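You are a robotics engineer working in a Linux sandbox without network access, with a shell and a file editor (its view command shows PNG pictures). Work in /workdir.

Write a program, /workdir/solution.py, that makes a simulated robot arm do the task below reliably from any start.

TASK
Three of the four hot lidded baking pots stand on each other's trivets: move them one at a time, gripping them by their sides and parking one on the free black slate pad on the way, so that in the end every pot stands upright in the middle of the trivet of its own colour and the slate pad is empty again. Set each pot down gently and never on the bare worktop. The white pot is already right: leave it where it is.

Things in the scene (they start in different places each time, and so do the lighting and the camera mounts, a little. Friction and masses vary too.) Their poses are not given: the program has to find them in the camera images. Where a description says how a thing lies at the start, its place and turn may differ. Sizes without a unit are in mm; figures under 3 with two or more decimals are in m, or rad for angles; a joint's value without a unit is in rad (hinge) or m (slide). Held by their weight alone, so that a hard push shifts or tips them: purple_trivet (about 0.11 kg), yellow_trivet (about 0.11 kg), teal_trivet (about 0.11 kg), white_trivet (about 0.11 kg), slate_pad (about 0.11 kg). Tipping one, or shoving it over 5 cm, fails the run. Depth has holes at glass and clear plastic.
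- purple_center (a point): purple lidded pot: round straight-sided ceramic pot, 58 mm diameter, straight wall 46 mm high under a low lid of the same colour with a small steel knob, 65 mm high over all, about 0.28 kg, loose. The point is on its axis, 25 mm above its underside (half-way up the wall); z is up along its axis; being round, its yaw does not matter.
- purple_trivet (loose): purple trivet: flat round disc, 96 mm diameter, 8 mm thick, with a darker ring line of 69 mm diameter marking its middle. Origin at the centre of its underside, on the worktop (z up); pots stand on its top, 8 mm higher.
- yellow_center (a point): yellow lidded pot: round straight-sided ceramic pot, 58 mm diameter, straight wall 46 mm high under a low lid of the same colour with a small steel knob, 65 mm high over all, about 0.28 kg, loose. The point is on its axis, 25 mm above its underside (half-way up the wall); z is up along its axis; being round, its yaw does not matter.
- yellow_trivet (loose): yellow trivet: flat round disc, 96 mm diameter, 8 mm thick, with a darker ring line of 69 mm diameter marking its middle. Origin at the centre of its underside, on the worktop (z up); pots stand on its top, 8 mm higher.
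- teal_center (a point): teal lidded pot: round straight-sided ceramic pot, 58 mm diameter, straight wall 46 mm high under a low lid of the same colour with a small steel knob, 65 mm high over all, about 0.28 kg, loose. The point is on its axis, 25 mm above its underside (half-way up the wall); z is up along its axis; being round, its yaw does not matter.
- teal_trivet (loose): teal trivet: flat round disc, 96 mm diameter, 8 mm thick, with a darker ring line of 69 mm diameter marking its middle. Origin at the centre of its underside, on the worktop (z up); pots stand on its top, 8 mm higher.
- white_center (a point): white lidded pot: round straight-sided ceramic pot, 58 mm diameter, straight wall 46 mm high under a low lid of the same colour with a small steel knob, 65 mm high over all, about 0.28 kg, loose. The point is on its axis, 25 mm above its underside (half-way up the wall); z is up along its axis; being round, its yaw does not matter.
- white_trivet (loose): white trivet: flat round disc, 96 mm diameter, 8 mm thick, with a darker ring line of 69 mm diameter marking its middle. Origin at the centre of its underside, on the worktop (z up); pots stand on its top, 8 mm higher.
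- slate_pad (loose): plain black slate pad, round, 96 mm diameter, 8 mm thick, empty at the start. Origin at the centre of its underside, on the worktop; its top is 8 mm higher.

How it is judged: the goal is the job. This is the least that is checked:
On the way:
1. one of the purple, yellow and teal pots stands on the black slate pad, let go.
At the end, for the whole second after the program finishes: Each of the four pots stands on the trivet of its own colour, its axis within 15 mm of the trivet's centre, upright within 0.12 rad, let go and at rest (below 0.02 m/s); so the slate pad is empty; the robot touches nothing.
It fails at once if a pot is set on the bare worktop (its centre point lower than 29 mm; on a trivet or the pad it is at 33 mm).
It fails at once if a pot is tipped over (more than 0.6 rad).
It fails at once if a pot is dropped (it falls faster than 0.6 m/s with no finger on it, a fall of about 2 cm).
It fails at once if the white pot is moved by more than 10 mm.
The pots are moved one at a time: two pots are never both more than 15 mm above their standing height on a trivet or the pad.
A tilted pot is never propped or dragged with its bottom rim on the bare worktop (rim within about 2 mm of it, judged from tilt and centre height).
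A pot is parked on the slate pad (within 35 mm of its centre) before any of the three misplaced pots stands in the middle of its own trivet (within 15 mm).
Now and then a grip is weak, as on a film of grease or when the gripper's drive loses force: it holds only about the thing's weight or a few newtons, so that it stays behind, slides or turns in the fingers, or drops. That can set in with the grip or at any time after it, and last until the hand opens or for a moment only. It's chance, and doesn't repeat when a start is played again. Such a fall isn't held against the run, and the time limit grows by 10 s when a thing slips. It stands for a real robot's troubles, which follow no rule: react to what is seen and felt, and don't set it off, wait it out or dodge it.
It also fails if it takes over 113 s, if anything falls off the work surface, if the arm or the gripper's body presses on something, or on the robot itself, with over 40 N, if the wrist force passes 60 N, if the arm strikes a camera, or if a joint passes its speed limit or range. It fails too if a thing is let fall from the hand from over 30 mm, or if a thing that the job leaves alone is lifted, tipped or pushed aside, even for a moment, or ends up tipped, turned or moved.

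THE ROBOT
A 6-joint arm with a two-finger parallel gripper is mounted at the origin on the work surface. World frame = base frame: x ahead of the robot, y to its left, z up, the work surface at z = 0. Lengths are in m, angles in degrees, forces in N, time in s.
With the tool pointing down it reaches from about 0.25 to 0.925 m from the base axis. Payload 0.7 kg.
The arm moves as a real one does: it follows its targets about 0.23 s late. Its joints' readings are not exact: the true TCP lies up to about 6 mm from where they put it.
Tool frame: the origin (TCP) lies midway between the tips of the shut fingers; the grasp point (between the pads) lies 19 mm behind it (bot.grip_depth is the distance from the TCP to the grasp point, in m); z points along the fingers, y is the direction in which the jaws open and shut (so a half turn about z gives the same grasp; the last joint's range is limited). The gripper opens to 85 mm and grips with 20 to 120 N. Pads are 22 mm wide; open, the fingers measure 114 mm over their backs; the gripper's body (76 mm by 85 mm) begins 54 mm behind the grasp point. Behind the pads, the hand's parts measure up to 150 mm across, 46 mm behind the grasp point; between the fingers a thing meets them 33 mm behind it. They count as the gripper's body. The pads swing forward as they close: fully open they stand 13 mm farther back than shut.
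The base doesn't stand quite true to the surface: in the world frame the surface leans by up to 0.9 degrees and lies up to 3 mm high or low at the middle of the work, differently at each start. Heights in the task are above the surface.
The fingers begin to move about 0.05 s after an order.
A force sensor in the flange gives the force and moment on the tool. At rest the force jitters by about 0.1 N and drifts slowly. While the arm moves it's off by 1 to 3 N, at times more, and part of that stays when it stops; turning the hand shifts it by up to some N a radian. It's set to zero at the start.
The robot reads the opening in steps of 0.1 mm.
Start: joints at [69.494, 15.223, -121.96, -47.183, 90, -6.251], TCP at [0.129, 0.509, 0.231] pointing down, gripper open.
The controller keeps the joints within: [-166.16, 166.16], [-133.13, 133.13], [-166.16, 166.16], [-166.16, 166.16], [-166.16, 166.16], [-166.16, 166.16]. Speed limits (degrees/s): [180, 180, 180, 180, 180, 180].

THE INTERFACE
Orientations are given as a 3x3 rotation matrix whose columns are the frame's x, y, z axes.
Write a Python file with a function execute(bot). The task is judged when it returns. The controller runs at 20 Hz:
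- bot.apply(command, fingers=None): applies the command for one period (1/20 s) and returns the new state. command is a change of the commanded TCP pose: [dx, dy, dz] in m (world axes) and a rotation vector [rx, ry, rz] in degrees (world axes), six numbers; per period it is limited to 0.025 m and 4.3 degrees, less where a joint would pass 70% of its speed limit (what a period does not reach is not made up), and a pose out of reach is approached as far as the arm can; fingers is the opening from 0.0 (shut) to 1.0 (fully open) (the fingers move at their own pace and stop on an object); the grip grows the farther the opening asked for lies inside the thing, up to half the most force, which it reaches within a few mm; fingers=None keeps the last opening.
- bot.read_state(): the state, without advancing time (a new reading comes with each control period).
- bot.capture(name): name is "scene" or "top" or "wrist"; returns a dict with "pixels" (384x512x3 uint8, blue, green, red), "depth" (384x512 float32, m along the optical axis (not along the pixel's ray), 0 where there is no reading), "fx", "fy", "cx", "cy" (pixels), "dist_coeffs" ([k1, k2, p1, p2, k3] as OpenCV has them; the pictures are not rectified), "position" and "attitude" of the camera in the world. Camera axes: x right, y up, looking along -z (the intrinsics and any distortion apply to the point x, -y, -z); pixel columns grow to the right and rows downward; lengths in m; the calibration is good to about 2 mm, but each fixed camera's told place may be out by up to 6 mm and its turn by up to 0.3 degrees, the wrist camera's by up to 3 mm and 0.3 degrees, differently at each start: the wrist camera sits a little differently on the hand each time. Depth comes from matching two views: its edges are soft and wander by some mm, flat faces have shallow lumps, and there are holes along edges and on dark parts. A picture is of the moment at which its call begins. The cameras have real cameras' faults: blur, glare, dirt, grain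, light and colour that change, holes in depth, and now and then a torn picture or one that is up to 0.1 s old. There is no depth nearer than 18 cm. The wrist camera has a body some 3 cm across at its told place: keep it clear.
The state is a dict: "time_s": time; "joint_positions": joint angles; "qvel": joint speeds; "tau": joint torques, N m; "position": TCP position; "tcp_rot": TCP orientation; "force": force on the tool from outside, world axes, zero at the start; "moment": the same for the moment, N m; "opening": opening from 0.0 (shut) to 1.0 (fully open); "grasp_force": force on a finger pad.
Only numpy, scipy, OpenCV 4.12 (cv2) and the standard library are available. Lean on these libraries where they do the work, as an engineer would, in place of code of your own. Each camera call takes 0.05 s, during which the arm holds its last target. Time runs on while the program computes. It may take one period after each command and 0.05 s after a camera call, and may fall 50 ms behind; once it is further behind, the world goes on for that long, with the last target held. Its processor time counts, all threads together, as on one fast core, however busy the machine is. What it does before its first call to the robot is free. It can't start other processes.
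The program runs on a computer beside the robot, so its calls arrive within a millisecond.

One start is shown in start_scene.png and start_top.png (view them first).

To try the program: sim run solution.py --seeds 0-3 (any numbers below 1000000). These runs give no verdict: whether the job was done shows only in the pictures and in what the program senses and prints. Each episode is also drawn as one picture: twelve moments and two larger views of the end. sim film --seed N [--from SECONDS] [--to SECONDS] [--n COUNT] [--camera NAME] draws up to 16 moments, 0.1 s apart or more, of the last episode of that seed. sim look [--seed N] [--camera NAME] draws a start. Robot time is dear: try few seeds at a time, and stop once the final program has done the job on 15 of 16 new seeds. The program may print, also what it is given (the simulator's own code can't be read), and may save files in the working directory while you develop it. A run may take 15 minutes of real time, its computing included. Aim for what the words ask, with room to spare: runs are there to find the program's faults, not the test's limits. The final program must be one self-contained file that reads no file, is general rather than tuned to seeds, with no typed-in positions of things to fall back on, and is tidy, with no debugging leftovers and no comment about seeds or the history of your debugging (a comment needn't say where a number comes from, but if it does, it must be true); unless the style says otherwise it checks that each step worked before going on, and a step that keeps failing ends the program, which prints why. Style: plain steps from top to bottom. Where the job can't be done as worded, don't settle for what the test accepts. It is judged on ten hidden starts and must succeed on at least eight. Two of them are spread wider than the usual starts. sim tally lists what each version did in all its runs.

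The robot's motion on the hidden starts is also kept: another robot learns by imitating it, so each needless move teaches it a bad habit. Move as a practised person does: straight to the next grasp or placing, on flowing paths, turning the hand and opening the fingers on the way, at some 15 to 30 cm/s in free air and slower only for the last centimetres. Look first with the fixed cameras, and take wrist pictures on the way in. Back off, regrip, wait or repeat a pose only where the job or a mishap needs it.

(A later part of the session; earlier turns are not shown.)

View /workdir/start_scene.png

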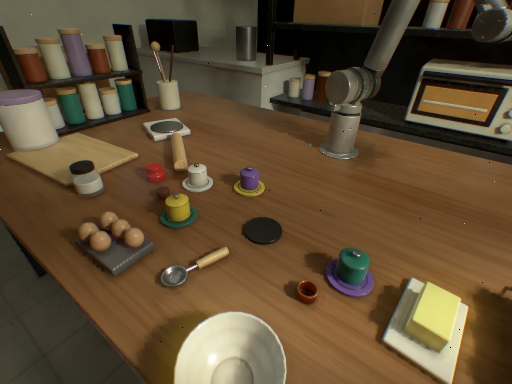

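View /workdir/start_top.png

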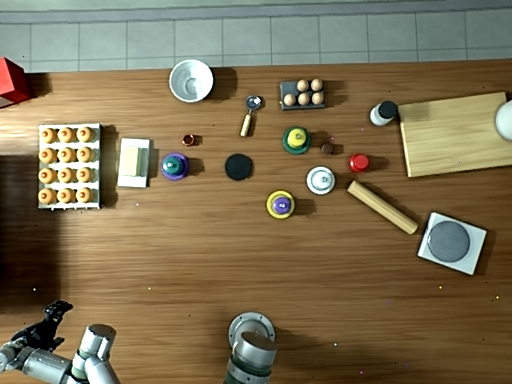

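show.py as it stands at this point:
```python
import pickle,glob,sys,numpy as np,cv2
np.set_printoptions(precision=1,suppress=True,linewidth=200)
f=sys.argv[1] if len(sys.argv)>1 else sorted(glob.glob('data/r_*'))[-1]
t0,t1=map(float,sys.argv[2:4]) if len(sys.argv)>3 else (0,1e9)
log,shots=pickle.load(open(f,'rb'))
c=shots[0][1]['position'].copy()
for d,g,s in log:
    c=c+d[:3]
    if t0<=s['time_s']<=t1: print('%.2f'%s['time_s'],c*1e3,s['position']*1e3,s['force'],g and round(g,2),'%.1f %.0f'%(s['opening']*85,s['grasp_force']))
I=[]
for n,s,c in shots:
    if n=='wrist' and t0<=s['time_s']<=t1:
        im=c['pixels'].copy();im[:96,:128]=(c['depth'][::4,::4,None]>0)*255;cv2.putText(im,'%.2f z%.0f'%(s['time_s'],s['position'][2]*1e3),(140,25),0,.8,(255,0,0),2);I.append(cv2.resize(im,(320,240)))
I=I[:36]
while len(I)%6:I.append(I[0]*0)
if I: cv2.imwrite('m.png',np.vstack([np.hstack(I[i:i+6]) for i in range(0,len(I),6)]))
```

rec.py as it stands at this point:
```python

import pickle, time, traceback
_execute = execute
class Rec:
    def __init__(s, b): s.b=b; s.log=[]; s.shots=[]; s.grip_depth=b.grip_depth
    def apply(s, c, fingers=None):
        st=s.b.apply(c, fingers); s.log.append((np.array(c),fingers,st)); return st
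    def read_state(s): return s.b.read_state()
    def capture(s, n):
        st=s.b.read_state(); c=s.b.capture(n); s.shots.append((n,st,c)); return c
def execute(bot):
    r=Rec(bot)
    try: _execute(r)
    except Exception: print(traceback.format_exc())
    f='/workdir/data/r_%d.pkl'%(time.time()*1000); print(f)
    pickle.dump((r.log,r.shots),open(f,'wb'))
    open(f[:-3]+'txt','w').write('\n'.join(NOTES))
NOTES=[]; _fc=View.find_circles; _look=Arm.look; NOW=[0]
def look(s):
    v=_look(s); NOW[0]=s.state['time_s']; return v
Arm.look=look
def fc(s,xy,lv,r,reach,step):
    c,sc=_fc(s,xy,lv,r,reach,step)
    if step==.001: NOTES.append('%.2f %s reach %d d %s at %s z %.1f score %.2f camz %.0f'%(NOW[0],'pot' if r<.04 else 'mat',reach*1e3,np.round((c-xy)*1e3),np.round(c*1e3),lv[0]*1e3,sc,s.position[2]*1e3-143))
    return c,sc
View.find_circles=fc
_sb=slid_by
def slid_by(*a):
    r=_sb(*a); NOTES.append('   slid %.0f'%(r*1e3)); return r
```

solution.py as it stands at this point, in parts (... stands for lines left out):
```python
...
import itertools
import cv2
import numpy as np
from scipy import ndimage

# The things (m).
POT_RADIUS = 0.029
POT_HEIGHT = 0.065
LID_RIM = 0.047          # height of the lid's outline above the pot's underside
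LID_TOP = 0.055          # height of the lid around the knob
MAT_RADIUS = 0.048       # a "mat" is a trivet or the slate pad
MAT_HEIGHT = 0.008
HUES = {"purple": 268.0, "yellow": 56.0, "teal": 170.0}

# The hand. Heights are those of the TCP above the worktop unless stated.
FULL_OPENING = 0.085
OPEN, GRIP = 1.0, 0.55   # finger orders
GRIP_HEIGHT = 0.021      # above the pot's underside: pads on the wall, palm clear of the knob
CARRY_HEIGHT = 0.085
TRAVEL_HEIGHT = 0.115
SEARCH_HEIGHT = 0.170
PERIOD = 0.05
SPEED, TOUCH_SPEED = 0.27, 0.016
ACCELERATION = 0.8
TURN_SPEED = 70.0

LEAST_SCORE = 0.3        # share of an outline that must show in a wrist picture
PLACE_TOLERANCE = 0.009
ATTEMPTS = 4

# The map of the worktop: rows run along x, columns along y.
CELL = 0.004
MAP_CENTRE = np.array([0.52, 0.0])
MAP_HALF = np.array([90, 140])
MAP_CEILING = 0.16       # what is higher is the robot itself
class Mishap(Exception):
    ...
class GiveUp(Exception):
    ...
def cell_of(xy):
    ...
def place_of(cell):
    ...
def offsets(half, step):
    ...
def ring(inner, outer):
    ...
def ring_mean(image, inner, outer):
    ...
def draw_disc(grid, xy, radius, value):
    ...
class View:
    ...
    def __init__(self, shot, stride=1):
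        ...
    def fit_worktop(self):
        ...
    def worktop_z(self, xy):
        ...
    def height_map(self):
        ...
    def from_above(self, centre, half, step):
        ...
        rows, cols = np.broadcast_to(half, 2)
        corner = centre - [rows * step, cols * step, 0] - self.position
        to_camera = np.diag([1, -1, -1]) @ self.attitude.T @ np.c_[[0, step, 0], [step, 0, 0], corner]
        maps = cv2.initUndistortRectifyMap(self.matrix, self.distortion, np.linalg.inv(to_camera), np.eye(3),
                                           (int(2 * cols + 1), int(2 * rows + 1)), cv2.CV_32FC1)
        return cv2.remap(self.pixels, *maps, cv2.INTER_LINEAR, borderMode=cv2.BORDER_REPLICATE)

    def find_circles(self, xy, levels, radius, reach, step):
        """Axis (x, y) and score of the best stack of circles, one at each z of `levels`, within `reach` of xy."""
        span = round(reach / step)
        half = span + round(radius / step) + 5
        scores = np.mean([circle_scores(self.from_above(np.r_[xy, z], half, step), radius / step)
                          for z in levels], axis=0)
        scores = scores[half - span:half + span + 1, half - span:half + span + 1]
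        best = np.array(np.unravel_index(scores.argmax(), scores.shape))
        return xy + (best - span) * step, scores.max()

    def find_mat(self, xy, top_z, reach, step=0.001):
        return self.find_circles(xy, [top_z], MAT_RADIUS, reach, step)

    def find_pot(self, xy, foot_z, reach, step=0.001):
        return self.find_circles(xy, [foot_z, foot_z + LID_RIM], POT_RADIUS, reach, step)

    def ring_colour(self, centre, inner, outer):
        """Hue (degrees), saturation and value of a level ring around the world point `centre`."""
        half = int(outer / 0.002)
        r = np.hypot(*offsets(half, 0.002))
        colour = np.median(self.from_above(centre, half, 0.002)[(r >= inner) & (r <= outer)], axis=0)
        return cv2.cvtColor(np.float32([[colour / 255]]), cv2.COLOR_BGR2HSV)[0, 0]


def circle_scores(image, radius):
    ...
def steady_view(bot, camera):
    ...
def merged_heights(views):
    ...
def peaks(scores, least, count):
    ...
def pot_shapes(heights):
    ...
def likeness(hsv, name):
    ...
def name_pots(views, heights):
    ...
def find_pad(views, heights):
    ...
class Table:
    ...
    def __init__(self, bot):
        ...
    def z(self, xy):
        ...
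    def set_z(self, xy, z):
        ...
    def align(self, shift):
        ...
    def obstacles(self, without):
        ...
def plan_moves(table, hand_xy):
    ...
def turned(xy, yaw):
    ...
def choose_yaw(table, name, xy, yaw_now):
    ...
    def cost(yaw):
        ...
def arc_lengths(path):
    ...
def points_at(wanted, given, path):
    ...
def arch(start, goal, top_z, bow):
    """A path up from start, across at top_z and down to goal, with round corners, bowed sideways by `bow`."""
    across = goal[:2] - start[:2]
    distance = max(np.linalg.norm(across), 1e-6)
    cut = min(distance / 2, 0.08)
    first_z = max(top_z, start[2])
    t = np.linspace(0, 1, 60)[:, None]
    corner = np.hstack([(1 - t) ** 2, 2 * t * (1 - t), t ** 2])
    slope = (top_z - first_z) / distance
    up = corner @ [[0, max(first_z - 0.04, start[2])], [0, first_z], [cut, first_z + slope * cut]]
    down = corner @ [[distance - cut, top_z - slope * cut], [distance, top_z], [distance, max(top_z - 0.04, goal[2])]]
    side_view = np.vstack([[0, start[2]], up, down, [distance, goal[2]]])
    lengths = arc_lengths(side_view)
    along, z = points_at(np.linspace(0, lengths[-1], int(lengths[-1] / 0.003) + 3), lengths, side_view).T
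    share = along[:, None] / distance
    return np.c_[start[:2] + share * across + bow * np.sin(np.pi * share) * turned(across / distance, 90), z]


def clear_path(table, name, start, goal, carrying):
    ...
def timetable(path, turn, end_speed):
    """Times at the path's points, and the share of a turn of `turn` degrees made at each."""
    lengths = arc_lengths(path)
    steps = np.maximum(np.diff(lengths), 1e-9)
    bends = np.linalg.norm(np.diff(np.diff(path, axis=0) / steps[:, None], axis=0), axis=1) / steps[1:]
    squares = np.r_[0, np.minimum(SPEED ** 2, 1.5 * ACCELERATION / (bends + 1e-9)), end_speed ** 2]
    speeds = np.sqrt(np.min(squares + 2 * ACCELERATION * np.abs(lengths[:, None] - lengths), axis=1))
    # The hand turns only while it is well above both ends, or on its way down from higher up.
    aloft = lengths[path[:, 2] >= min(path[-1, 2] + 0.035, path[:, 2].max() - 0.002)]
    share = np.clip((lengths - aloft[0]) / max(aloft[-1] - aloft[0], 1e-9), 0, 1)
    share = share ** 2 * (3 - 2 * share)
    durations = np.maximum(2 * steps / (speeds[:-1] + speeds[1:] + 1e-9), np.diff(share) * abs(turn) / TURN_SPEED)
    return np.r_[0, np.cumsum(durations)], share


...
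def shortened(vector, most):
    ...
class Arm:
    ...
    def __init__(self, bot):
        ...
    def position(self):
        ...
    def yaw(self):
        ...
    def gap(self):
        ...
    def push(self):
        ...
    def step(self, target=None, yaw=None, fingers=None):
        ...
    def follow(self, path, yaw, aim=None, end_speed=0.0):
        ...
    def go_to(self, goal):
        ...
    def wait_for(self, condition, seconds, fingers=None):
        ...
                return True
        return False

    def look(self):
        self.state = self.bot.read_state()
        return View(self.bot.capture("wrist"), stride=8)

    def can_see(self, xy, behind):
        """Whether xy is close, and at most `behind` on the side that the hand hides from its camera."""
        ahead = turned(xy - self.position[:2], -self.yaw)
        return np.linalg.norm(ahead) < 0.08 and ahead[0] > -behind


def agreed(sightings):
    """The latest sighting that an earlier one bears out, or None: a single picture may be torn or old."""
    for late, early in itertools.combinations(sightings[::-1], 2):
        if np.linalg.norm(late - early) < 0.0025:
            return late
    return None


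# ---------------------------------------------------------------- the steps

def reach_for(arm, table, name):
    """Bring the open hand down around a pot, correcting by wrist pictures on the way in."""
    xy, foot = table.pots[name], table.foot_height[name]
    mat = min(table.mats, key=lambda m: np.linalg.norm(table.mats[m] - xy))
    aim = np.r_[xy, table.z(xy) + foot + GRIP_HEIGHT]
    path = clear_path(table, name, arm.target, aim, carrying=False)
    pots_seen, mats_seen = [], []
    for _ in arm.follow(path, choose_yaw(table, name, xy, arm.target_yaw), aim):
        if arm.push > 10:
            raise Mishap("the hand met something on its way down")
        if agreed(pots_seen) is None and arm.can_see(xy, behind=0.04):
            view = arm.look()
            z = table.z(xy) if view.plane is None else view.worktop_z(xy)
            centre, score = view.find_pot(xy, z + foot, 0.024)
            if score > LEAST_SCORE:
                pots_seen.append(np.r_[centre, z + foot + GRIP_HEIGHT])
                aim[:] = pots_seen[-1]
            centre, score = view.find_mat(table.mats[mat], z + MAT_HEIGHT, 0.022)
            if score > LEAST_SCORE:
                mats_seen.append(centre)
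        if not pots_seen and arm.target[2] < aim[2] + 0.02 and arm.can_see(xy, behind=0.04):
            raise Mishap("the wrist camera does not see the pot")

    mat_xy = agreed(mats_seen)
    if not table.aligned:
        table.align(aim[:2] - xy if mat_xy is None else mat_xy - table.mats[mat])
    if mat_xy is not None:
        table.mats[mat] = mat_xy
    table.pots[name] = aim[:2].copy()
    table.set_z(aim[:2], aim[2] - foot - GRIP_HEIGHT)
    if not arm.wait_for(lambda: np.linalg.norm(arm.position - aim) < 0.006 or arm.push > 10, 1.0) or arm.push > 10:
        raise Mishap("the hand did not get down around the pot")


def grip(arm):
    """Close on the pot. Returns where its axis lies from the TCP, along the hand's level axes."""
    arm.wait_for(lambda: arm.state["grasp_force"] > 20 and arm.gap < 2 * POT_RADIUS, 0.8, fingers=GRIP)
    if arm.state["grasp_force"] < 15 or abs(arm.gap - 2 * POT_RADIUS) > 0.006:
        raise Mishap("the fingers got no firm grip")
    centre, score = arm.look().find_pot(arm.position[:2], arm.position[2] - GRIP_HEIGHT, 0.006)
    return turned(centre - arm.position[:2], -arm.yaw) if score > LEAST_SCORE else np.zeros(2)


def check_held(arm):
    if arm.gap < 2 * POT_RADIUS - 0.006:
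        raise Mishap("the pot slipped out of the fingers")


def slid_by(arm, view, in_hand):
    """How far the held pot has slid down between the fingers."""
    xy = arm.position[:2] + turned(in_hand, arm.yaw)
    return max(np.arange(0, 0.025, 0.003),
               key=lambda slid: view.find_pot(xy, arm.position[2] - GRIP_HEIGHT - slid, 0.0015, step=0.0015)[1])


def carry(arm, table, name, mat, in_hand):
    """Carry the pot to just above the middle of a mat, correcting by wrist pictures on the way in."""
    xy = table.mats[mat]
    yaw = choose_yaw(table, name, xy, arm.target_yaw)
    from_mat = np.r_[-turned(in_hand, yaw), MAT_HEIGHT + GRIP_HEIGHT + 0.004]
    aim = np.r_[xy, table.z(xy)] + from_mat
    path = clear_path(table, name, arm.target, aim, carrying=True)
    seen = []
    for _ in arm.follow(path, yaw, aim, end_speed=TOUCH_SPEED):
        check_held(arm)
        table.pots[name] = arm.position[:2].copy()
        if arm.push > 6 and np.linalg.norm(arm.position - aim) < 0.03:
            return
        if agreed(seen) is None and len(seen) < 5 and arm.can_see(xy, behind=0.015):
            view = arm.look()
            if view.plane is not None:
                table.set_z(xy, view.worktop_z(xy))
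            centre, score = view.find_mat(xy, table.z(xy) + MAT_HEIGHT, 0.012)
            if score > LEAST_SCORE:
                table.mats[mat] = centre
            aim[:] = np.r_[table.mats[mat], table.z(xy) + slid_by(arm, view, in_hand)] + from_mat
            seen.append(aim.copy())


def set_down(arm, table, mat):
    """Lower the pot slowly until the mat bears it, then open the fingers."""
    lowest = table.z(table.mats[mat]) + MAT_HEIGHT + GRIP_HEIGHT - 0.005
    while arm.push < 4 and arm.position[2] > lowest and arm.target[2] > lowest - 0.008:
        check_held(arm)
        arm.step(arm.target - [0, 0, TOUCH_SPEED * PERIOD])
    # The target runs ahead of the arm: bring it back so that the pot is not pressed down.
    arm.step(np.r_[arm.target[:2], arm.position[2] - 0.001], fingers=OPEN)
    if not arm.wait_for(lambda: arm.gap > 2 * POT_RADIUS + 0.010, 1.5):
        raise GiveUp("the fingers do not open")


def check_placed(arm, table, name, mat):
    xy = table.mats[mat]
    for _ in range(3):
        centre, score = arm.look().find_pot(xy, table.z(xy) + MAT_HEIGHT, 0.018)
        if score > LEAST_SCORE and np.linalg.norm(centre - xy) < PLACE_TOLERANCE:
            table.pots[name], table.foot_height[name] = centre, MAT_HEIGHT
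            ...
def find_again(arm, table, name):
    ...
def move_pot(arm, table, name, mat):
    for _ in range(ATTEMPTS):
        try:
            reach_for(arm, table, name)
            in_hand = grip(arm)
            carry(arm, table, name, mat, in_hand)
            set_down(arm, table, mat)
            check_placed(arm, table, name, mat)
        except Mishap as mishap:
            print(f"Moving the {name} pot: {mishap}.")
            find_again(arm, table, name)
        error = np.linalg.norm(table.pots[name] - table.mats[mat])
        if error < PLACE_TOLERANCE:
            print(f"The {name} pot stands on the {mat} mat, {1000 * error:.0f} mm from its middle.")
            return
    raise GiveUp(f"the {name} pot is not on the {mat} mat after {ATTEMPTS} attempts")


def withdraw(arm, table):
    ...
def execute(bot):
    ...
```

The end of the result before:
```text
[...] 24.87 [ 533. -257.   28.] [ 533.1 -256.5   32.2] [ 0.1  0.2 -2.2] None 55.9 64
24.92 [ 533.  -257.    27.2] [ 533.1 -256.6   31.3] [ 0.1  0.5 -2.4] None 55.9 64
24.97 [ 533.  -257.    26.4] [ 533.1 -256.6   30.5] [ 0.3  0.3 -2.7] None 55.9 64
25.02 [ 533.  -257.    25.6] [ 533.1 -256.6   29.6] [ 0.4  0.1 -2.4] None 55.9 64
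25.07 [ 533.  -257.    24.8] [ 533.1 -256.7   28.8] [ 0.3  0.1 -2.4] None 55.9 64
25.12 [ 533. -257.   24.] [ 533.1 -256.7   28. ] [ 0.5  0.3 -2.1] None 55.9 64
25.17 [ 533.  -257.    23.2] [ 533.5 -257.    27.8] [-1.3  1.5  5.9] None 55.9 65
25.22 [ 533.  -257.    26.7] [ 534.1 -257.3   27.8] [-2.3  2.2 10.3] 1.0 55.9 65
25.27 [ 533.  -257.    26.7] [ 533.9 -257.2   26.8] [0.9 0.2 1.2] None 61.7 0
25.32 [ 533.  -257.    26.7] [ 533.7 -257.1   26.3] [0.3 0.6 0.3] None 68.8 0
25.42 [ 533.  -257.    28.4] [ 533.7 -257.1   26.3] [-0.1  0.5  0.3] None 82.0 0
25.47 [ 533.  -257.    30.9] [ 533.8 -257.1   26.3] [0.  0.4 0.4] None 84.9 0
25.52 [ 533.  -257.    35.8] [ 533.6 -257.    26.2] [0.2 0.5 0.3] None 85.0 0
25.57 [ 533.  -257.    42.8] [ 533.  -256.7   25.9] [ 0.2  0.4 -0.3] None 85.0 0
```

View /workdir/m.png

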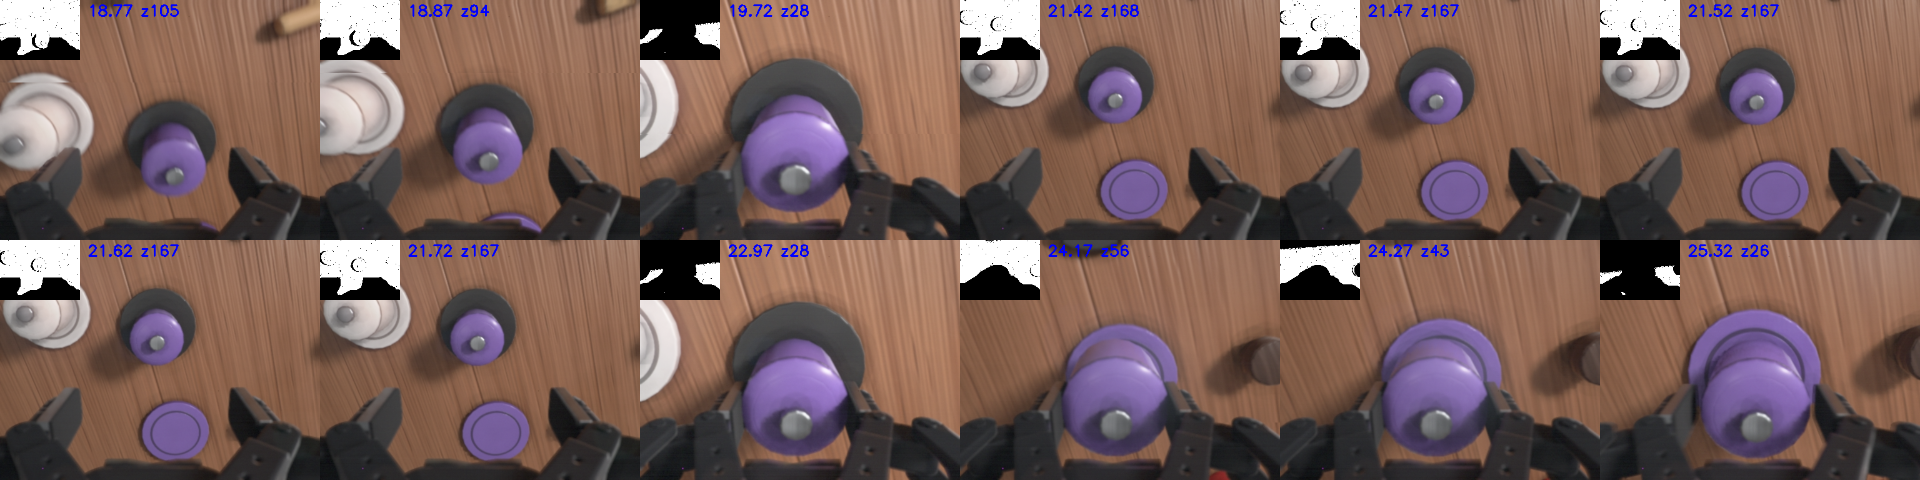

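```bash
cd /workdir; cat > t4.py <<'E'
import pickle,glob,time
from solution import *
np.set_printoptions(precision=1,suppress=True,linewidth=200)
for f in sorted(glob.glob('data/r_*pkl'))[1:]:
  log,shots=pickle.load(open(f,'rb'))
  for n,s,c in shots:
    if n!='wrist' or s['opening']>.7: continue
    v=View(c,8);p=s['position'];o=[]
    yaw=np.degrees(np.arctan2(s["tcp_rot"][1, 0], s["tcp_rot"][0, 0]))
    for r in (.006,.007,.008,.009):
        x,sc=v.find_circles(p[:2]+turned(np.array([.005,0]),yaw),[p[2]+.042],r,.012,.0005);o.append('%s %.2f'%(turned(x-p[:2],-yaw)*1e3,sc))
    print('%.2f z%d'%(s['time_s'],p[2]*1e3),*o)
E
python3 t4.py
```

```text
2.74 z31 [ 0.9 -0. ] 0.61 [ 2.9 -0. ] 0.73 [ 2.9 -0. ] 0.74 [ 1.  -0.5] 0.53
5.44 z70 [3.4 0.1] 0.53 [ 5. -0.] 0.68 [4.4 0.4] 0.64 [ 4.8 -1.1] 0.40
5.54 z56 [5.7 1.2] 0.52 [ 5. -0.] 0.67 [ 4.5 -0.1] 0.65 [ 4.9 -1.6] 0.40
8.99 z28 [-3.1  1.5] 0.56 [-0.8  0.6] 0.70 [-1.4  0.9] 0.72 [-0.6 -0.4] 0.45
10.44 z82 [-2.3  0.2] 0.62 [-0.6 -0.4] 0.75 [-1.1 -0.5] 0.70 [ 0.2 -1.2] 0.44
10.54 z82 [-2.3  0.2] 0.63 [-0.6 -0.4] 0.74 [-1.2 -0. ] 0.71 [-0.5 -0.9] 0.43
10.64 z76 [-2.3  0.2] 0.63 [-0.6 -0.4] 0.75 [-1.2 -0. ] 0.70 [-0.3 -1.4] 0.43
15.14 z27 [0.1 0.8] 0.54 [1.4 0.1] 0.70 [1.8 0.2] 0.66 [ 2.6 -0.6] 0.44
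16.29 z78 [0.8 0.4] 0.61 [ 2.  -0.3] 0.75 [ 2.5 -0.1] 0.73 [ 2.7 -1.1] 0.48
16.39 z75 [0.8 0.4] 0.61 [ 2.  -0.3] 0.76 [ 2.5 -0.1] 0.73 [ 2.7 -1.1] 0.48
16.49 z71 [0.8 0.4] 0.62 [1.8 0.2] 0.76 [2.3 0.3] 0.74 [ 2.6 -0.6] 0.49
19.89 z25 [2.1 1.3] 0.52 [ 0.5 -0.6] 0.65 [ 0.4 -0.1] 0.68 [ 0.5 -0.6] 0.44
21.04 z83 [2.  1.8] 0.50 [ 0.9 -0. ] 0.64 [-0.2  0.2] 0.70 [ 0.5 -0.7] 0.48
21.14 z80 [2.  1.8] 0.50 [ 0.9 -0. ] 0.64 [-0.2  0.2] 0.70 [ 0.5 -0.6] 0.50
3.32 z28 [4.1 1.3] 0.52 [2.6 1.4] 0.70 [2.4 1.9] 0.73 [3.7 3.3] 0.50
5.42 z94 [2.3 2.4] 0.63 [3.2 1.1] 0.72 [2.6 1.4] 0.71 [3.6 3.3] 0.55
5.52 z79 [2.3 2.4] 0.63 [3.1 1.6] 0.73 [2.6 1.4] 0.70 [3.6 3.3] 0.54
8.72 z28 [2.6 1.4] 0.54 [0.5 1.4] 0.69 [0.4 1.9] 0.68 [1.  3.6] 0.56
9.72 z79 [2.7 1. ] 0.51 [0.6 0.9] 0.63 [0.5 1.4] 0.64 [1.1 3.1] 0.50
9.82 z78 [2.7 1. ] 0.50 [0.6 1. ] 0.60 [0.4 1.9] 0.64 [1.1 3.1] 0.49
9.92 z72 [2.2 0.8] 0.47 [0.6 1. ] 0.67 [0.5 1.4] 0.70 [1.1 3.1] 0.54
14.42 z28 [1.1 3.1] 0.55 [2.  1.8] 0.76 [1.4 2.2] 0.83 [2.1 3.4] 0.60
16.17 z113 [1.7 2.8] 0.59 [2.1 1.3] 0.78 [1.5 1.7] 0.84 [2.7 3. ] 0.62
16.27 z110 [1.7 2.8] 0.60 [2.1 1.3] 0.79 [1.5 1.7] 0.84 [2.7 3. ] 0.61
19.72 z27 [4.7 3. ] 0.62 [5.6 1.7] 0.73 [5.  2.1] 0.70 [6.1 3.9] 0.52
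22.97 z27 [2.2 2.9] 0.62 [2.6 1.4] 0.73 [2.4 1.9] 0.71 [3.2 3.1] 0.55
24.17 z56 [1.8 2.3] 0.59 [2.7 1. ] 0.69 [2.1 1.3] 0.67 [3.2 3.2] 0.50
24.27 z43 [1.8 2.3] 0.59 [2.7 1. ] 0.70 [2.1 1.3] 0.67 [3.2 3.2] 0.51
```

```bash
cd /workdir; python3 - <<'E'
s=open('solution.py').read()
def rep(a,b):
    global s
    assert s.count(a)==1,a
    s=s.replace(a,b)
def span(a,b,new):
    global s
    i=s.index(a);j=s.index(b,i);s=s[:i]+new+s[j:]
rep("MAT_RADIUS = 0.048 ","KNOB_RADIUS = 0.0075\nKNOB_RIM = 0.063         # height of the knob's outline\nMAT_RADIUS = 0.048 ")
rep("SPEED, TOUCH_SPEED = 0.27, 0.016\nACCELERATION = 0.8\n","SPEED, TOUCH_SPEED = 0.27, 0.014\nACCELERATION, BRAKING = 0.8, 0.35\n")
span("    def find_circles","    def ring_colour",'''    def find_circles(self, xy, circles, reach, step=0.001):
        """Axis (x, y) and score of the best stack of level circles, each (z, radius), within `reach` of xy."""
        span = round(reach / step)
        scores = 0
        for z, radius in circles:
            border = round(radius / step) + 5
            picture = self.from_above(np.r_[xy, z], span + border, step)
            scores += circle_scores(picture, radius / step)[border:-border, border:-border] / len(circles)
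        best = np.array(np.unravel_index(scores.argmax(), scores.shape))
        return xy + (best - span) * step, scores.max()

    def find_mat(self, xy, top_z, reach, step=0.001):
        return self.find_circles(xy, [(top_z, MAT_RADIUS)], reach, step)

    def find_pot(self, xy, foot_z, reach, step=0.001):
        circles = [(foot_z, POT_RADIUS), (foot_z + LID_RIM, POT_RADIUS), (foot_z + KNOB_RIM, KNOB_RADIUS)]
        return self.find_circles(xy, circles, reach, step)

''')
rep("cut = min(distance / 2, 0.08)","cut = min(distance / 2, 0.07)")
rep("max(first_z - 0.04, start[2])","max(first_z - 0.03, start[2])")
rep("max(top_z - 0.04, goal[2])","max(top_z - 0.03, goal[2])")
rep("    speeds = np.sqrt(np.min(","    squares = np.minimum(squares, end_speed ** 2 + 2 * BRAKING * (lengths[-1] - lengths))\n    speeds = np.sqrt(np.min(")
span("    def can_see","def agreed",'''    def is_over(self, xy, within):
        return np.linalg.norm(xy - self.position[:2]) < within


''')
span("def reach_for","def set_down",'''def reach_for(arm, table, name):
    """Bring the open hand down around a pot, correcting by wrist pictures on the way in."""
    xy, foot = table.pots[name], table.foot_height[name]
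    mat = min(table.mats, key=lambda m: np.linalg.norm(table.mats[m] - xy))
    aim = np.r_[xy, table.z(xy) + foot + GRIP_HEIGHT]
    path = clear_path(table, name, arm.target, aim, carrying=False)
    pots_seen, mats_seen = [], []
    for _ in arm.follow(path, choose_yaw(table, name, xy, arm.target_yaw), aim):
        if arm.push > BUMP_FORCE:
            raise Mishap("the hand met something on its way down")
        if agreed(pots_seen) is None and arm.is_over(aim[:2], CLOSE_LOOK if pots_seen else FIRST_LOOK):
            view = arm.look()
            z = table.z(xy) if view.plane is None else view.worktop_z(xy)
            centre, score = view.find_pot(xy, z + foot, 0.026)
            if score > LEAST_SCORE:
                pots_seen.append(np.r_[centre, z + foot + GRIP_HEIGHT])
                aim[:] = pots_seen[-1]
            elif not pots_seen and arm.target[2] < aim[2] + 0.02:
                raise Mishap("the wrist camera does not see the pot")
            centre, score = view.find_mat(table.mats[mat], z + MAT_HEIGHT, 0.024)
            if score > LEAST_SCORE:
                mats_seen.append(centre)

    if not table.aligned:
        table.align(mats_seen[-1] - table.mats[mat] if mats_seen else aim[:2] - xy)
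    if agreed(mats_seen) is not None:
        table.mats[mat] = agreed(mats_seen)
    table.pots[name] = aim[:2].copy()
    table.set_z(aim[:2], aim[2] - foot - GRIP_HEIGHT)
    arrived = arm.wait_for(lambda: np.linalg.norm(arm.position - aim) < 0.006 or arm.push > BUMP_FORCE, 1.0)
    if not arrived or arm.push > BUMP_FORCE:
        raise Mishap("the hand did not get down around the pot")


def find_knob(arm, view, above_tcp):
    """Where the held pot's knob seems to lie from the TCP, along the hand's level axes, or None."""
    guess = arm.position[:2] + turned(np.array([0.004, 0]), arm.yaw)
    centre, score = view.find_circles(guess, [(arm.position[2] + above_tcp, KNOB_RADIUS)], 0.011, step=0.0005)
    return turned(centre - arm.position[:2], -arm.yaw) if score > LEAST_SCORE else None


def grip(arm, table, name):
    """Close on the pot. Returns where the middle of its underside lies from the TCP, along the hand's axes."""
    arm.wait_for(lambda: arm.state["grasp_force"] > FIRM_GRIP and arm.gap < 2 * POT_RADIUS, 0.6, fingers=GRIP)
    if arm.state["grasp_force"] < FIRM_GRIP or abs(arm.gap - 2 * POT_RADIUS) > GAP_TOLERANCE:
        raise Mishap("the fingers got no firm grip")
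    foot = table.z(table.pots[name]) + table.foot_height[name] - arm.position[2]
    knob = find_knob(arm, arm.look(), foot + KNOB_RIM)
    return np.r_[np.zeros(2) if knob is None else shortened(knob, 0.005), foot]


def check_held(arm):
    if arm.gap < 2 * POT_RADIUS - GAP_TOLERANCE:
        raise Mishap("the pot slipped out of the fingers")


def slid_by(arm, view, in_hand):
    """How far the pot has slid down in the fingers: as it sinks, its knob seems to shift towards the camera."""
    knob = find_knob(arm, view, in_hand[2] + KNOB_RIM)
    if knob is None:
        return 0.0
    shift = abs(knob[0] - in_hand[0])
    camera = view.position - arm.position - [0, 0, in_hand[2] + KNOB_RIM]
    return shift * camera[2] / (np.hypot(*camera[:2]) - shift)


def carry(arm, table, name, mat, in_hand):
    """Carry the pot to just above the middle of a mat, correcting by wrist pictures on the way in."""
    xy = table.mats[mat]
    yaw = choose_yaw(table, name, xy, arm.target_yaw)
    from_mat = np.r_[-turned(in_hand[:2], yaw), MAT_HEIGHT - in_hand[2] + 0.003]
    aim = np.r_[xy, table.z(xy)] + from_mat
    path = clear_path(table, name, arm.target, aim, carrying=True)
    aims = []
    for _ in arm.follow(path, yaw, aim, end_speed=TOUCH_SPEED):
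        check_held(arm)
        table.pots[name] = arm.position[:2].copy()
        if arm.push > 1.5 * TOUCH_FORCE and np.linalg.norm(arm.position - aim) < 0.025:
            return
        if agreed(aims) is None and len(aims) < 5 and arm.is_over(aim[:2], CLOSE_LOOK if aims else FIRST_LOOK):
            view = arm.look()
            if view.plane is not None:
                table.set_z(xy, view.worktop_z(xy))
            centre, score = view.find_mat(xy, table.z(xy) + MAT_HEIGHT, 0.014)
            hidden_by_pot = turned(xy - arm.position[:2], -arm.yaw)[0] < -CLOSE_LOOK
            if score > LEAST_SCORE and not hidden_by_pot:
                table.mats[mat] = centre
            aim[:] = np.r_[table.mats[mat], table.z(xy) + slid_by(arm, view, in_hand)] + from_mat
            aims.append(aim.copy())


''')
rep("arm.push < 4 and","arm.push < TOUCH_FORCE and")
rep("in_hand = grip(arm)","in_hand = grip(arm, table, name)")
rep("TURN_SPEED = 70.0\n","TURN_SPEED = 70.0\nTOUCH_FORCE, BUMP_FORCE, FIRM_GRIP = 3.5, 10.0, 20.0\nGAP_TOLERANCE = 0.006    # between the fingers' gap and the width of a held pot\n")
rep("LEAST_SCORE = 0.3 ","FIRST_LOOK = 0.06        # level distance from the goal at the first wrist picture\nCLOSE_LOOK = 0.02        # and at the later ones, when the hand has slowed\nLEAST_SCORE = 0.3 ")
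rep("SEARCH_HEIGHT = 0.170","SEARCH_HEIGHT = 0.180")
open('solution.py','w').write(s)
r=open('rec.py').read()
i=r.index('def fc(');j=r.index('View.find_circles=fc')
r=r[:i]+'''def fc(s,xy,C,reach,step=.001):
    c,sc=_fc(s,xy,C,reach,step)
    if step<=.001: NOTES.append('%.2f %s reach %d d %s at %s z %.1f score %.2f camz %.0f'%(NOW[0],'pot' if len(C)>1 else 'mat' if C[0][1]>.02 else 'knob',reach*1e3,np.round((c-xy)*1e3),np.round(c*1e3),C[0][0]*1e3,sc,s.position[2]*1e3-143))
    return c,sc
'''+r[j:]
open('rec.py','w').write(r)
E
mkdir -p old; mv data/r_* old; cat solution.py rec.py > dev.py; sim run dev.py --seeds 5,7,9,11
cat > st.py <<'E'
import glob,re,numpy as np,pickle,sys
for f in sorted(glob.glob('data/r_*txt'))[-int(sys.argv[1]):]:
    t=open(f).read();D={}
    for k,r,sc in re.findall(r'(\w+) reach (\d+).*score (\S+)',t): D.setdefault(k+r,[]).append(float(sc))
    log,shots=pickle.load(open(f[:-3]+'pkl','rb'));S=[l[2] for l in log];o=[]
    for i,l in enumerate(log):
        if l[1]==1.0: o.append('v%.0f F%.0f'%((S[i-4]['position'][2]-S[i-2]['position'][2])/(S[i-2]['time_s']-S[i-4]['time_s'])*1e3,max(s['force'][2] for s in S[i-2:i+2])))
    print(f,{k:(len(v),min(v)) for k,v in D.items()},'slid',*re.findall(r'slid (\S+)',t),o)
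E
python3 st.py 4
```

```text
seed 5: ran (26.35 s, 0.1 s of it while the program computed)
  peaks (forces smoothed over 0.04 s; joint_speed as a share of its limit): {'wrist_N': 11.12, 'joint_speed': 0.23}
  printed:
    The teal pot stands on the slate mat, 1 mm from its middle.
    The purple pot stands on the purple mat, 2 mm from its middle.
    The yellow pot stands on the yellow mat, 2 mm from its middle.
    The teal pot stands on the teal mat, 2 mm from its middle.
    /workdir/data/r_1799217898960.pkl
seed 7: ran (25.42 s, 0.07 s of it while the program computed)
  peaks (forces smoothed over 0.04 s; joint_speed as a share of its limit): {'wrist_N': 14.02, 'joint_speed': 0.25}
  printed:
    The purple pot stands on the slate mat, 1 mm from its middle.
    The yellow pot stands on the yellow mat, 1 mm from its middle.
    The teal pot stands on the teal mat, 1 mm from its middle.
    The purple pot stands on the purple mat, 1 mm from its middle.
    /workdir/data/r_1799217899334.pkl
seed 9: ran (28.88 s, 0.08 s of it while the program computed)
  peaks (forces smoothed over 0.04 s; joint_speed as a share of its limit): {'wrist_N': 9.07, 'joint_speed': 0.2}
  printed:
    The yellow pot stands on the slate mat, 0 mm from its middle.
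    The teal pot stands on the teal mat, 3 mm from its middle.
    Moving the purple pot: the pot slipped out of the fingers.
    The purple pot stands on the purple mat, 1 mm from its middle.
    The yellow pot stands on the yellow mat, 2 mm from its middle.
    /workdir/data/r_1799217914684.pkl
seed 11: ran (27.49 s, 0.09 s of it while the program computed)
  peaks (forces smoothed over 0.04 s; joint_speed as a share of its limit): {'wrist_N': 9.84, 'joint_speed': 0.22}
  printed:
    The purple pot stands on the slate mat, 2 mm from its middle.
    The yellow pot stands on the yellow mat, 1 mm from its middle.
    The teal pot stands on the teal mat, 1 mm from its middle.
    The purple pot stands on the purple mat, 1 mm from its middle.
    /workdir/data/r_1799217899391.pkl
seed 5 drawn, picture: /workdir/pics/film_19_5.png
seed 7 drawn, picture: /workdir/pics/film_19_7.png
seed 9 drawn, picture: /workdir/pics/film_19_9.png
seed 11 drawn, picture: /workdir/pics/film_19_11.png
4 run
data/r_1799217898960.txt {'pot26': (11, 0.47), 'mat24': (11, 0.49), 'knob11': (12, 0.72), 'mat14': (8, 0.33), 'pot18': (4, 0.48)} slid 0 0 2 2 0 0 0 0 ['v18 F11', 'v15 F5', 'v16 F10', 'v16 F14']
data/r_1799217899334.txt {'pot26': (8, 0.49), 'mat24': (8, 0.65), 'knob11': (14, 0.72), 'mat14': (10, 0.29), 'pot18': (4, 0.55)} slid 0 5 0 0 0 1 0 0 0 0 ['v15 F16', 'v16 F11', 'v15 F5', 'v15 F9']
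data/r_1799217899391.txt {'pot26': (9, 0.57), 'mat24': (9, 0.61), 'knob11': (13, 0.73), 'mat14': (9, 0.37), 'pot18': (4, 0.58)} slid 0 0 0 0 0 0 0 0 0 ['v15 F13', 'v18 F9', 'v15 F8', 'v15 F11']
data/r_1799217914684.txt {'pot26': (12, 0.49), 'mat24': (12, 0.51), 'knob11': (14, 0.69), 'mat14': (9, 0.15), 'pot18': (4, 0.47), 'pot10': (1, 0.66)} slid 1 1 1 0 0 0 0 0 0 ['v15 F12', 'v15 F9', 'v-144 F0', 'v15 F5', 'v15 F6']
```

View /workdir/pics/film_19_9.png

```bash
cd /workdir; grep -n -B4 -A2 "reach 10" data/r_1799217914684.txt; python3 show.py data/r_1799217914684.pkl 12.5 16 | tail -60
```

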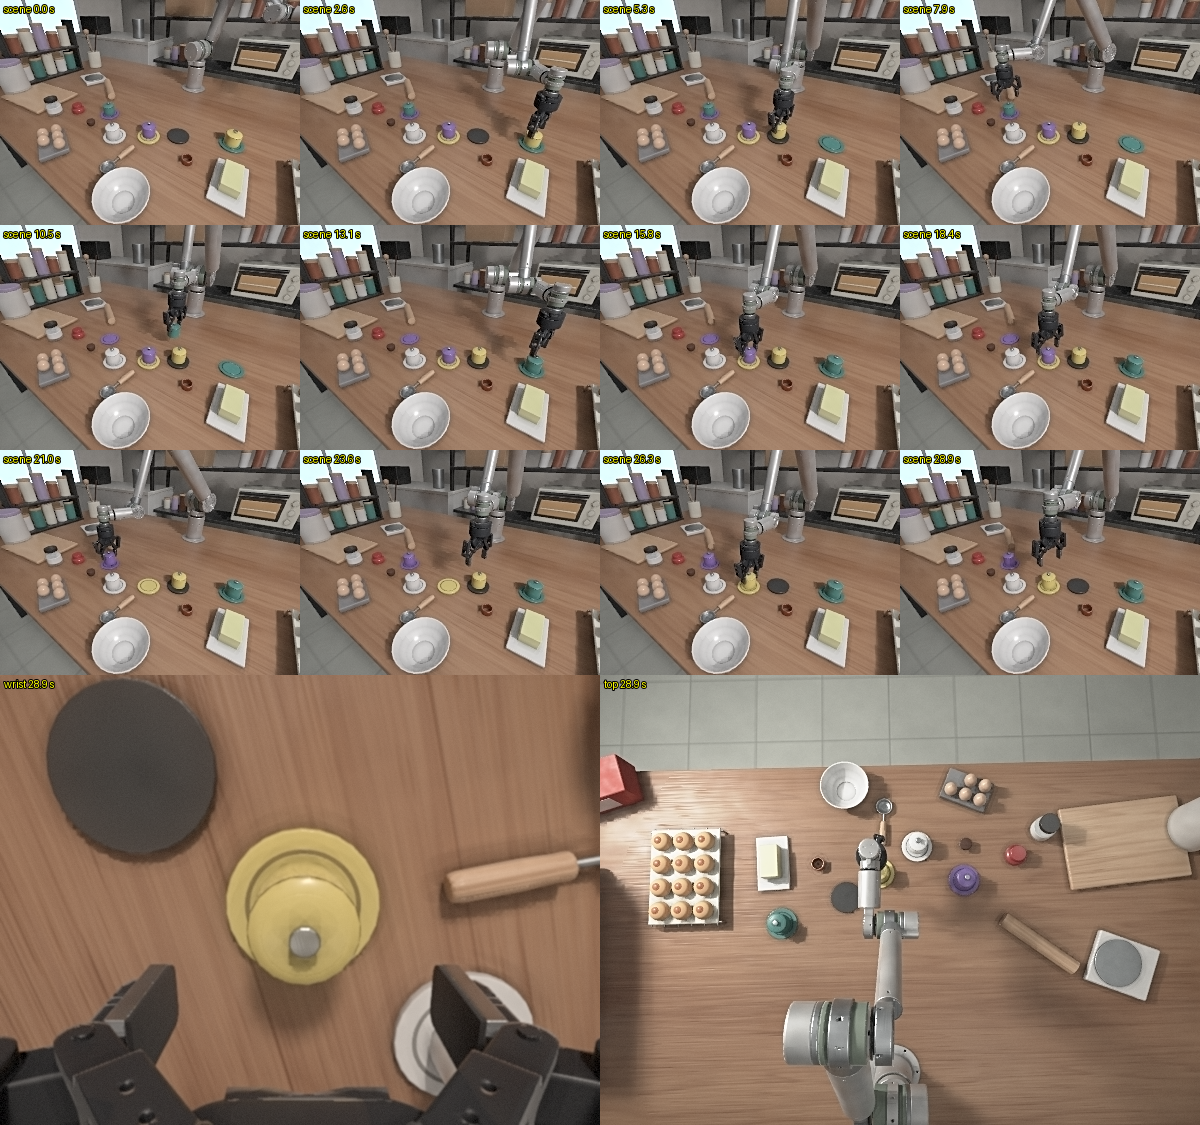

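```text
33-14.58 mat reach 24 d [-2. -1.] at [599.  33.] z 3.2 score 0.71 camz 90
34-14.68 pot reach 26 d [-2.  0.] at [595.  32.] z 3.3 score 0.60 camz 73
35-14.68 mat reach 24 d [-2. -1.] at [599.  33.] z 3.3 score 0.68 camz 73
36-15.43 knob reach 11 d [ 0. -5.] at [598.  32.] z 66.3 score 0.77 camz 27
37:15.43 pot reach 10 d [1. 4.] at [597.  32.] z 2.9 score 0.66 camz 175
38-17.38 pot reach 26 d [ 0. -1.] at [597.  31.] z 2.5 score 0.67 camz 175
39-17.38 mat reach 24 d [-1.  1.] at [598.  34.] z 3.2 score 0.88 camz 175
12.83 [448.  335.1  61.1] [447.8 335.2  29. ] [-0.2 -0.7 -1.8] None 85.0 0
12.88 [448.  335.1  72.7] [447.9 335.2  34.1] [ 0.3 -0.4 -1.2] None 85.0 0
12.93 [448.1 335.1  82.3] [447.9 335.3  41. ] [-0.1 -0.8 -0.6] None 85.0 0
12.98 [448.9 333.3  90. ] [447.8 335.2  49.1] [-0.3 -0.2 -0.7] None 85.0 0
13.03 [451.1 328.9  96.6] [447.4 335.   57.9] [-0.1  0.2 -0.8] None 85.0 0
13.08 [454.6 321.6 102.1] [447.2 334.9  67. ] [-0.4  0.3 -0.5] None 85.0 0
13.13 [459.5 311.7 106.2] [447.3 334.8  75.8] [-1.3  0.1  0.1] None 85.0 0
13.18 [465.3 299.9 108.8] [447.9 333.4  83.9] [-1.3  0.  -0. ] None 85.0 0
13.23 [471.2 287.9 110.2] [449.9 329.7  90.9] [-1.1 -0.  -0.2] None 85.0 0
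13.28 [477.2 275.8 110.7] [453.5 323.8  97. ] [-0.7  0.7  0.7] None 85.0 0
13.33 [483.1 263.7 110.7] [458.7 316.  102.1] [-1.1 -0.1  0.2] None 85.0 0
13.38 [489.1 251.5 110.7] [464.8 306.8 106.2] [-0.7  0.3 -0.2] None 85.0 0
13.43 [495.1 239.4 110.7] [471.  296.6 109.1] [-1.2  0.5  0.3] None 85.0 0
13.48 [501.  227.3 110.7] [476.9 285.5 110.7] [-0.6  1.4 -0.6] None 85.0 0
13.53 [507.  215.2 110.7] [482.6 273.9 111.5] [-0.7  0.8  0.2] None 85.0 0
13.58 [512.9 203.1 110.7] [488.4 262.  112. ] [-0.7  0.9 -0.9] None 85.0 0
13.63 [518.9 191.  110.7] [494.4 250.1 112.3] [ 0.   0.2 -0. ] None 85.0 0
13.68 [524.8 178.9 110.7] [500.1 238.  112.3] [-0.   0.1 -0. ] None 85.0 0
13.73 [530.8 166.7 110.7] [505.4 225.7 112.1] [ 0.2  0.4 -0.2] None 85.0 0
13.78 [536.7 154.6 110.7] [510.4 213.3 111.8] [-0.2  0.4  0. ] None 85.0 0
13.83 [542.7 142.5 110.7] [515.2 201.  111.6] [-0.3  0.2 -0.7] None 85.0 0
13.88 [548.6 130.4 110.7] [521.  188.9 112.1] [-0.3  0.3  0. ] None 85.0 0
13.93 [554.6 118.3 110.7] [527.3 176.9 113.1] [-0.5 -0.7 -0.7] None 85.0 0
13.98 [560.6 106.2 110.7] [533.6 164.9 114.1] [ 0.3 -0.3  0.3] None 85.0 0
14.03 [566.5  94.  110.7] [539.8 152.9 114.7] [0.1 0.6 0.3] None 85.0 0
14.08 [572.5  81.9 110.4] [545.9 140.8 114.9] [-0.8  0.8  0.7] None 85.0 0
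14.13 [578.4  69.9 109.2] [551.9 128.8 114.9] [-0.4  0.3  0.2] None 85.0 0
14.18 [584.2  58.  106.9] [557.9 116.7 114.9] [-0.4  0.2 -0.3] None 85.0 0
14.23 [589.4  47.5 103.1] [564.  104.7 114.7] [-0.9 -0.4  0.1] None 85.0 0
14.28 [593.3  39.6  97.9] [570.1  92.7 114.1] [-0.3  0.2 -0.4] None 85.0 0
14.33 [595.7  34.6  91.6] [576.1  81.  112.8] [ 0.1 -0.1  0.4] None 85.0 0
14.43 [597.8  28.1  74.7] [585.8  60.5 106.9] [ 0.9 -0.9  0.6] None 85.0 0
14.48 [598.   27.   65.6] [588.8  52.7 102.5] [-0.1 -0.2  0.3] None 85.0 0
14.53 [598.   27.   57.5] [592.1  46.1  97.1] [0.8 0.  0.7] None 85.0 0
14.58 [598.   27.   50.3] [594.4  40.8  89.8] [ 0.3 -0.9  0.7] None 85.0 0
14.68 [595.9  30.4  38.6] [596.3  34.3  72.9] [-0.2 -0.6 -0.2] None 85.0 0
14.78 [595.   32.   30.5] [597.2  32.2  59.2] [-0.  -0.2 -0.3] None 85.0 0
14.83 [595.   32.   27.7] [597.7  32.2  53.6] [-0.3 -0.8  0.5] None 85.0 0
14.88 [595.   32.   26.3] [598.3  32.2  48.3] [-0.  -0.2  0.4] None 85.0 0
14.93 [595.   32.   25.2] [598.6  32.2  43. ] [ 0.5 -0.4 -0.1] None 85.0 0
14.98 [595.   32.   24.3] [598.3  32.2  38.2] [ 0.3  0.1 -0.2] None 85.0 0
15.03 [595.   32.   24.3] [597.6  32.2  34.1] [ 0.3  0.2 -0.5] None 85.0 0
15.08 [595.   32.   24.3] [596.8  32.2  31. ] [-0.2  0.6 -1. ] None 85.0 0
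15.13 [595.   32.   24.3] [596.3  32.2  28.9] [0.  0.  0.1] None 85.0 0
15.18 [595.   32.   24.3] [596.1  32.3  27.5] [ 0.2 -0.3  0.1] 0.55 85.0 0
15.23 [595.   32.   24.3] [595.9  32.3  26.7] [-0.1 -0.4  0.2] 0.55 79.4 0
15.28 [595.   32.   24.3] [595.8  32.3  26.2] [ 0.3 -0.3 -0.1] 0.55 72.8 0
15.33 [595.   32.   24.3] [595.7  32.3  25.9] [-0.2 -0.4 -0.2] 0.55 65.9 0
15.38 [595.   32.   24.3] [595.5  32.3  25.7] [-2.1  0.7  0.4] 0.55 58.8 0
15.43 [595.   32.   24.3] [596.4  32.3  26.3] [-1.3  0.3  3.8] 0.55 55.9 65
15.53 [595.  32.  26.] [596.4  32.3  26.3] [-0.5  0.   4.6] None 55.9 65
15.58 [595.   32.   28.4] [596.4  32.3  26.3] [-0.8  0.1  4.4] None 55.9 65
15.63 [595.   32.   33.3] [596.4  32.3  26.3] [-0.8 -0.1  4.3] None 55.9 65
15.68 [595.   32.   40.3] [595.9  32.3  25.9] [1.2 0.  2.5] None 57.0 24
15.73 [595.   32.   49.3] [594.8  32.3  25.5] [ 0.7  0.1 -0.5] None 57.1 18
15.78 [594.9  31.2  57.9] [593.3  32.4  26.8] [-0.6  0.  -2.8] None 57.1 17
15.83 [594.6  27.8  64.9] [592.7  32.4  30.8] [-0.5 -0.3 -2.1] None 57.1 14
15.88 [594.   21.2  70.9] [593.   32.4  37.4] [-0.4 -0.8 -2. ] None 57.1 9
15.93 [593.1  11.4  75.7] [593.6  32.   45.2] [-0.6  0.3 -0.9] None 56.4 8
15.98 [591.9  -0.9  79. ] [594.1  30.2  53.1] [ 0.1  1.2 -0.6] None 49.1 0
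```

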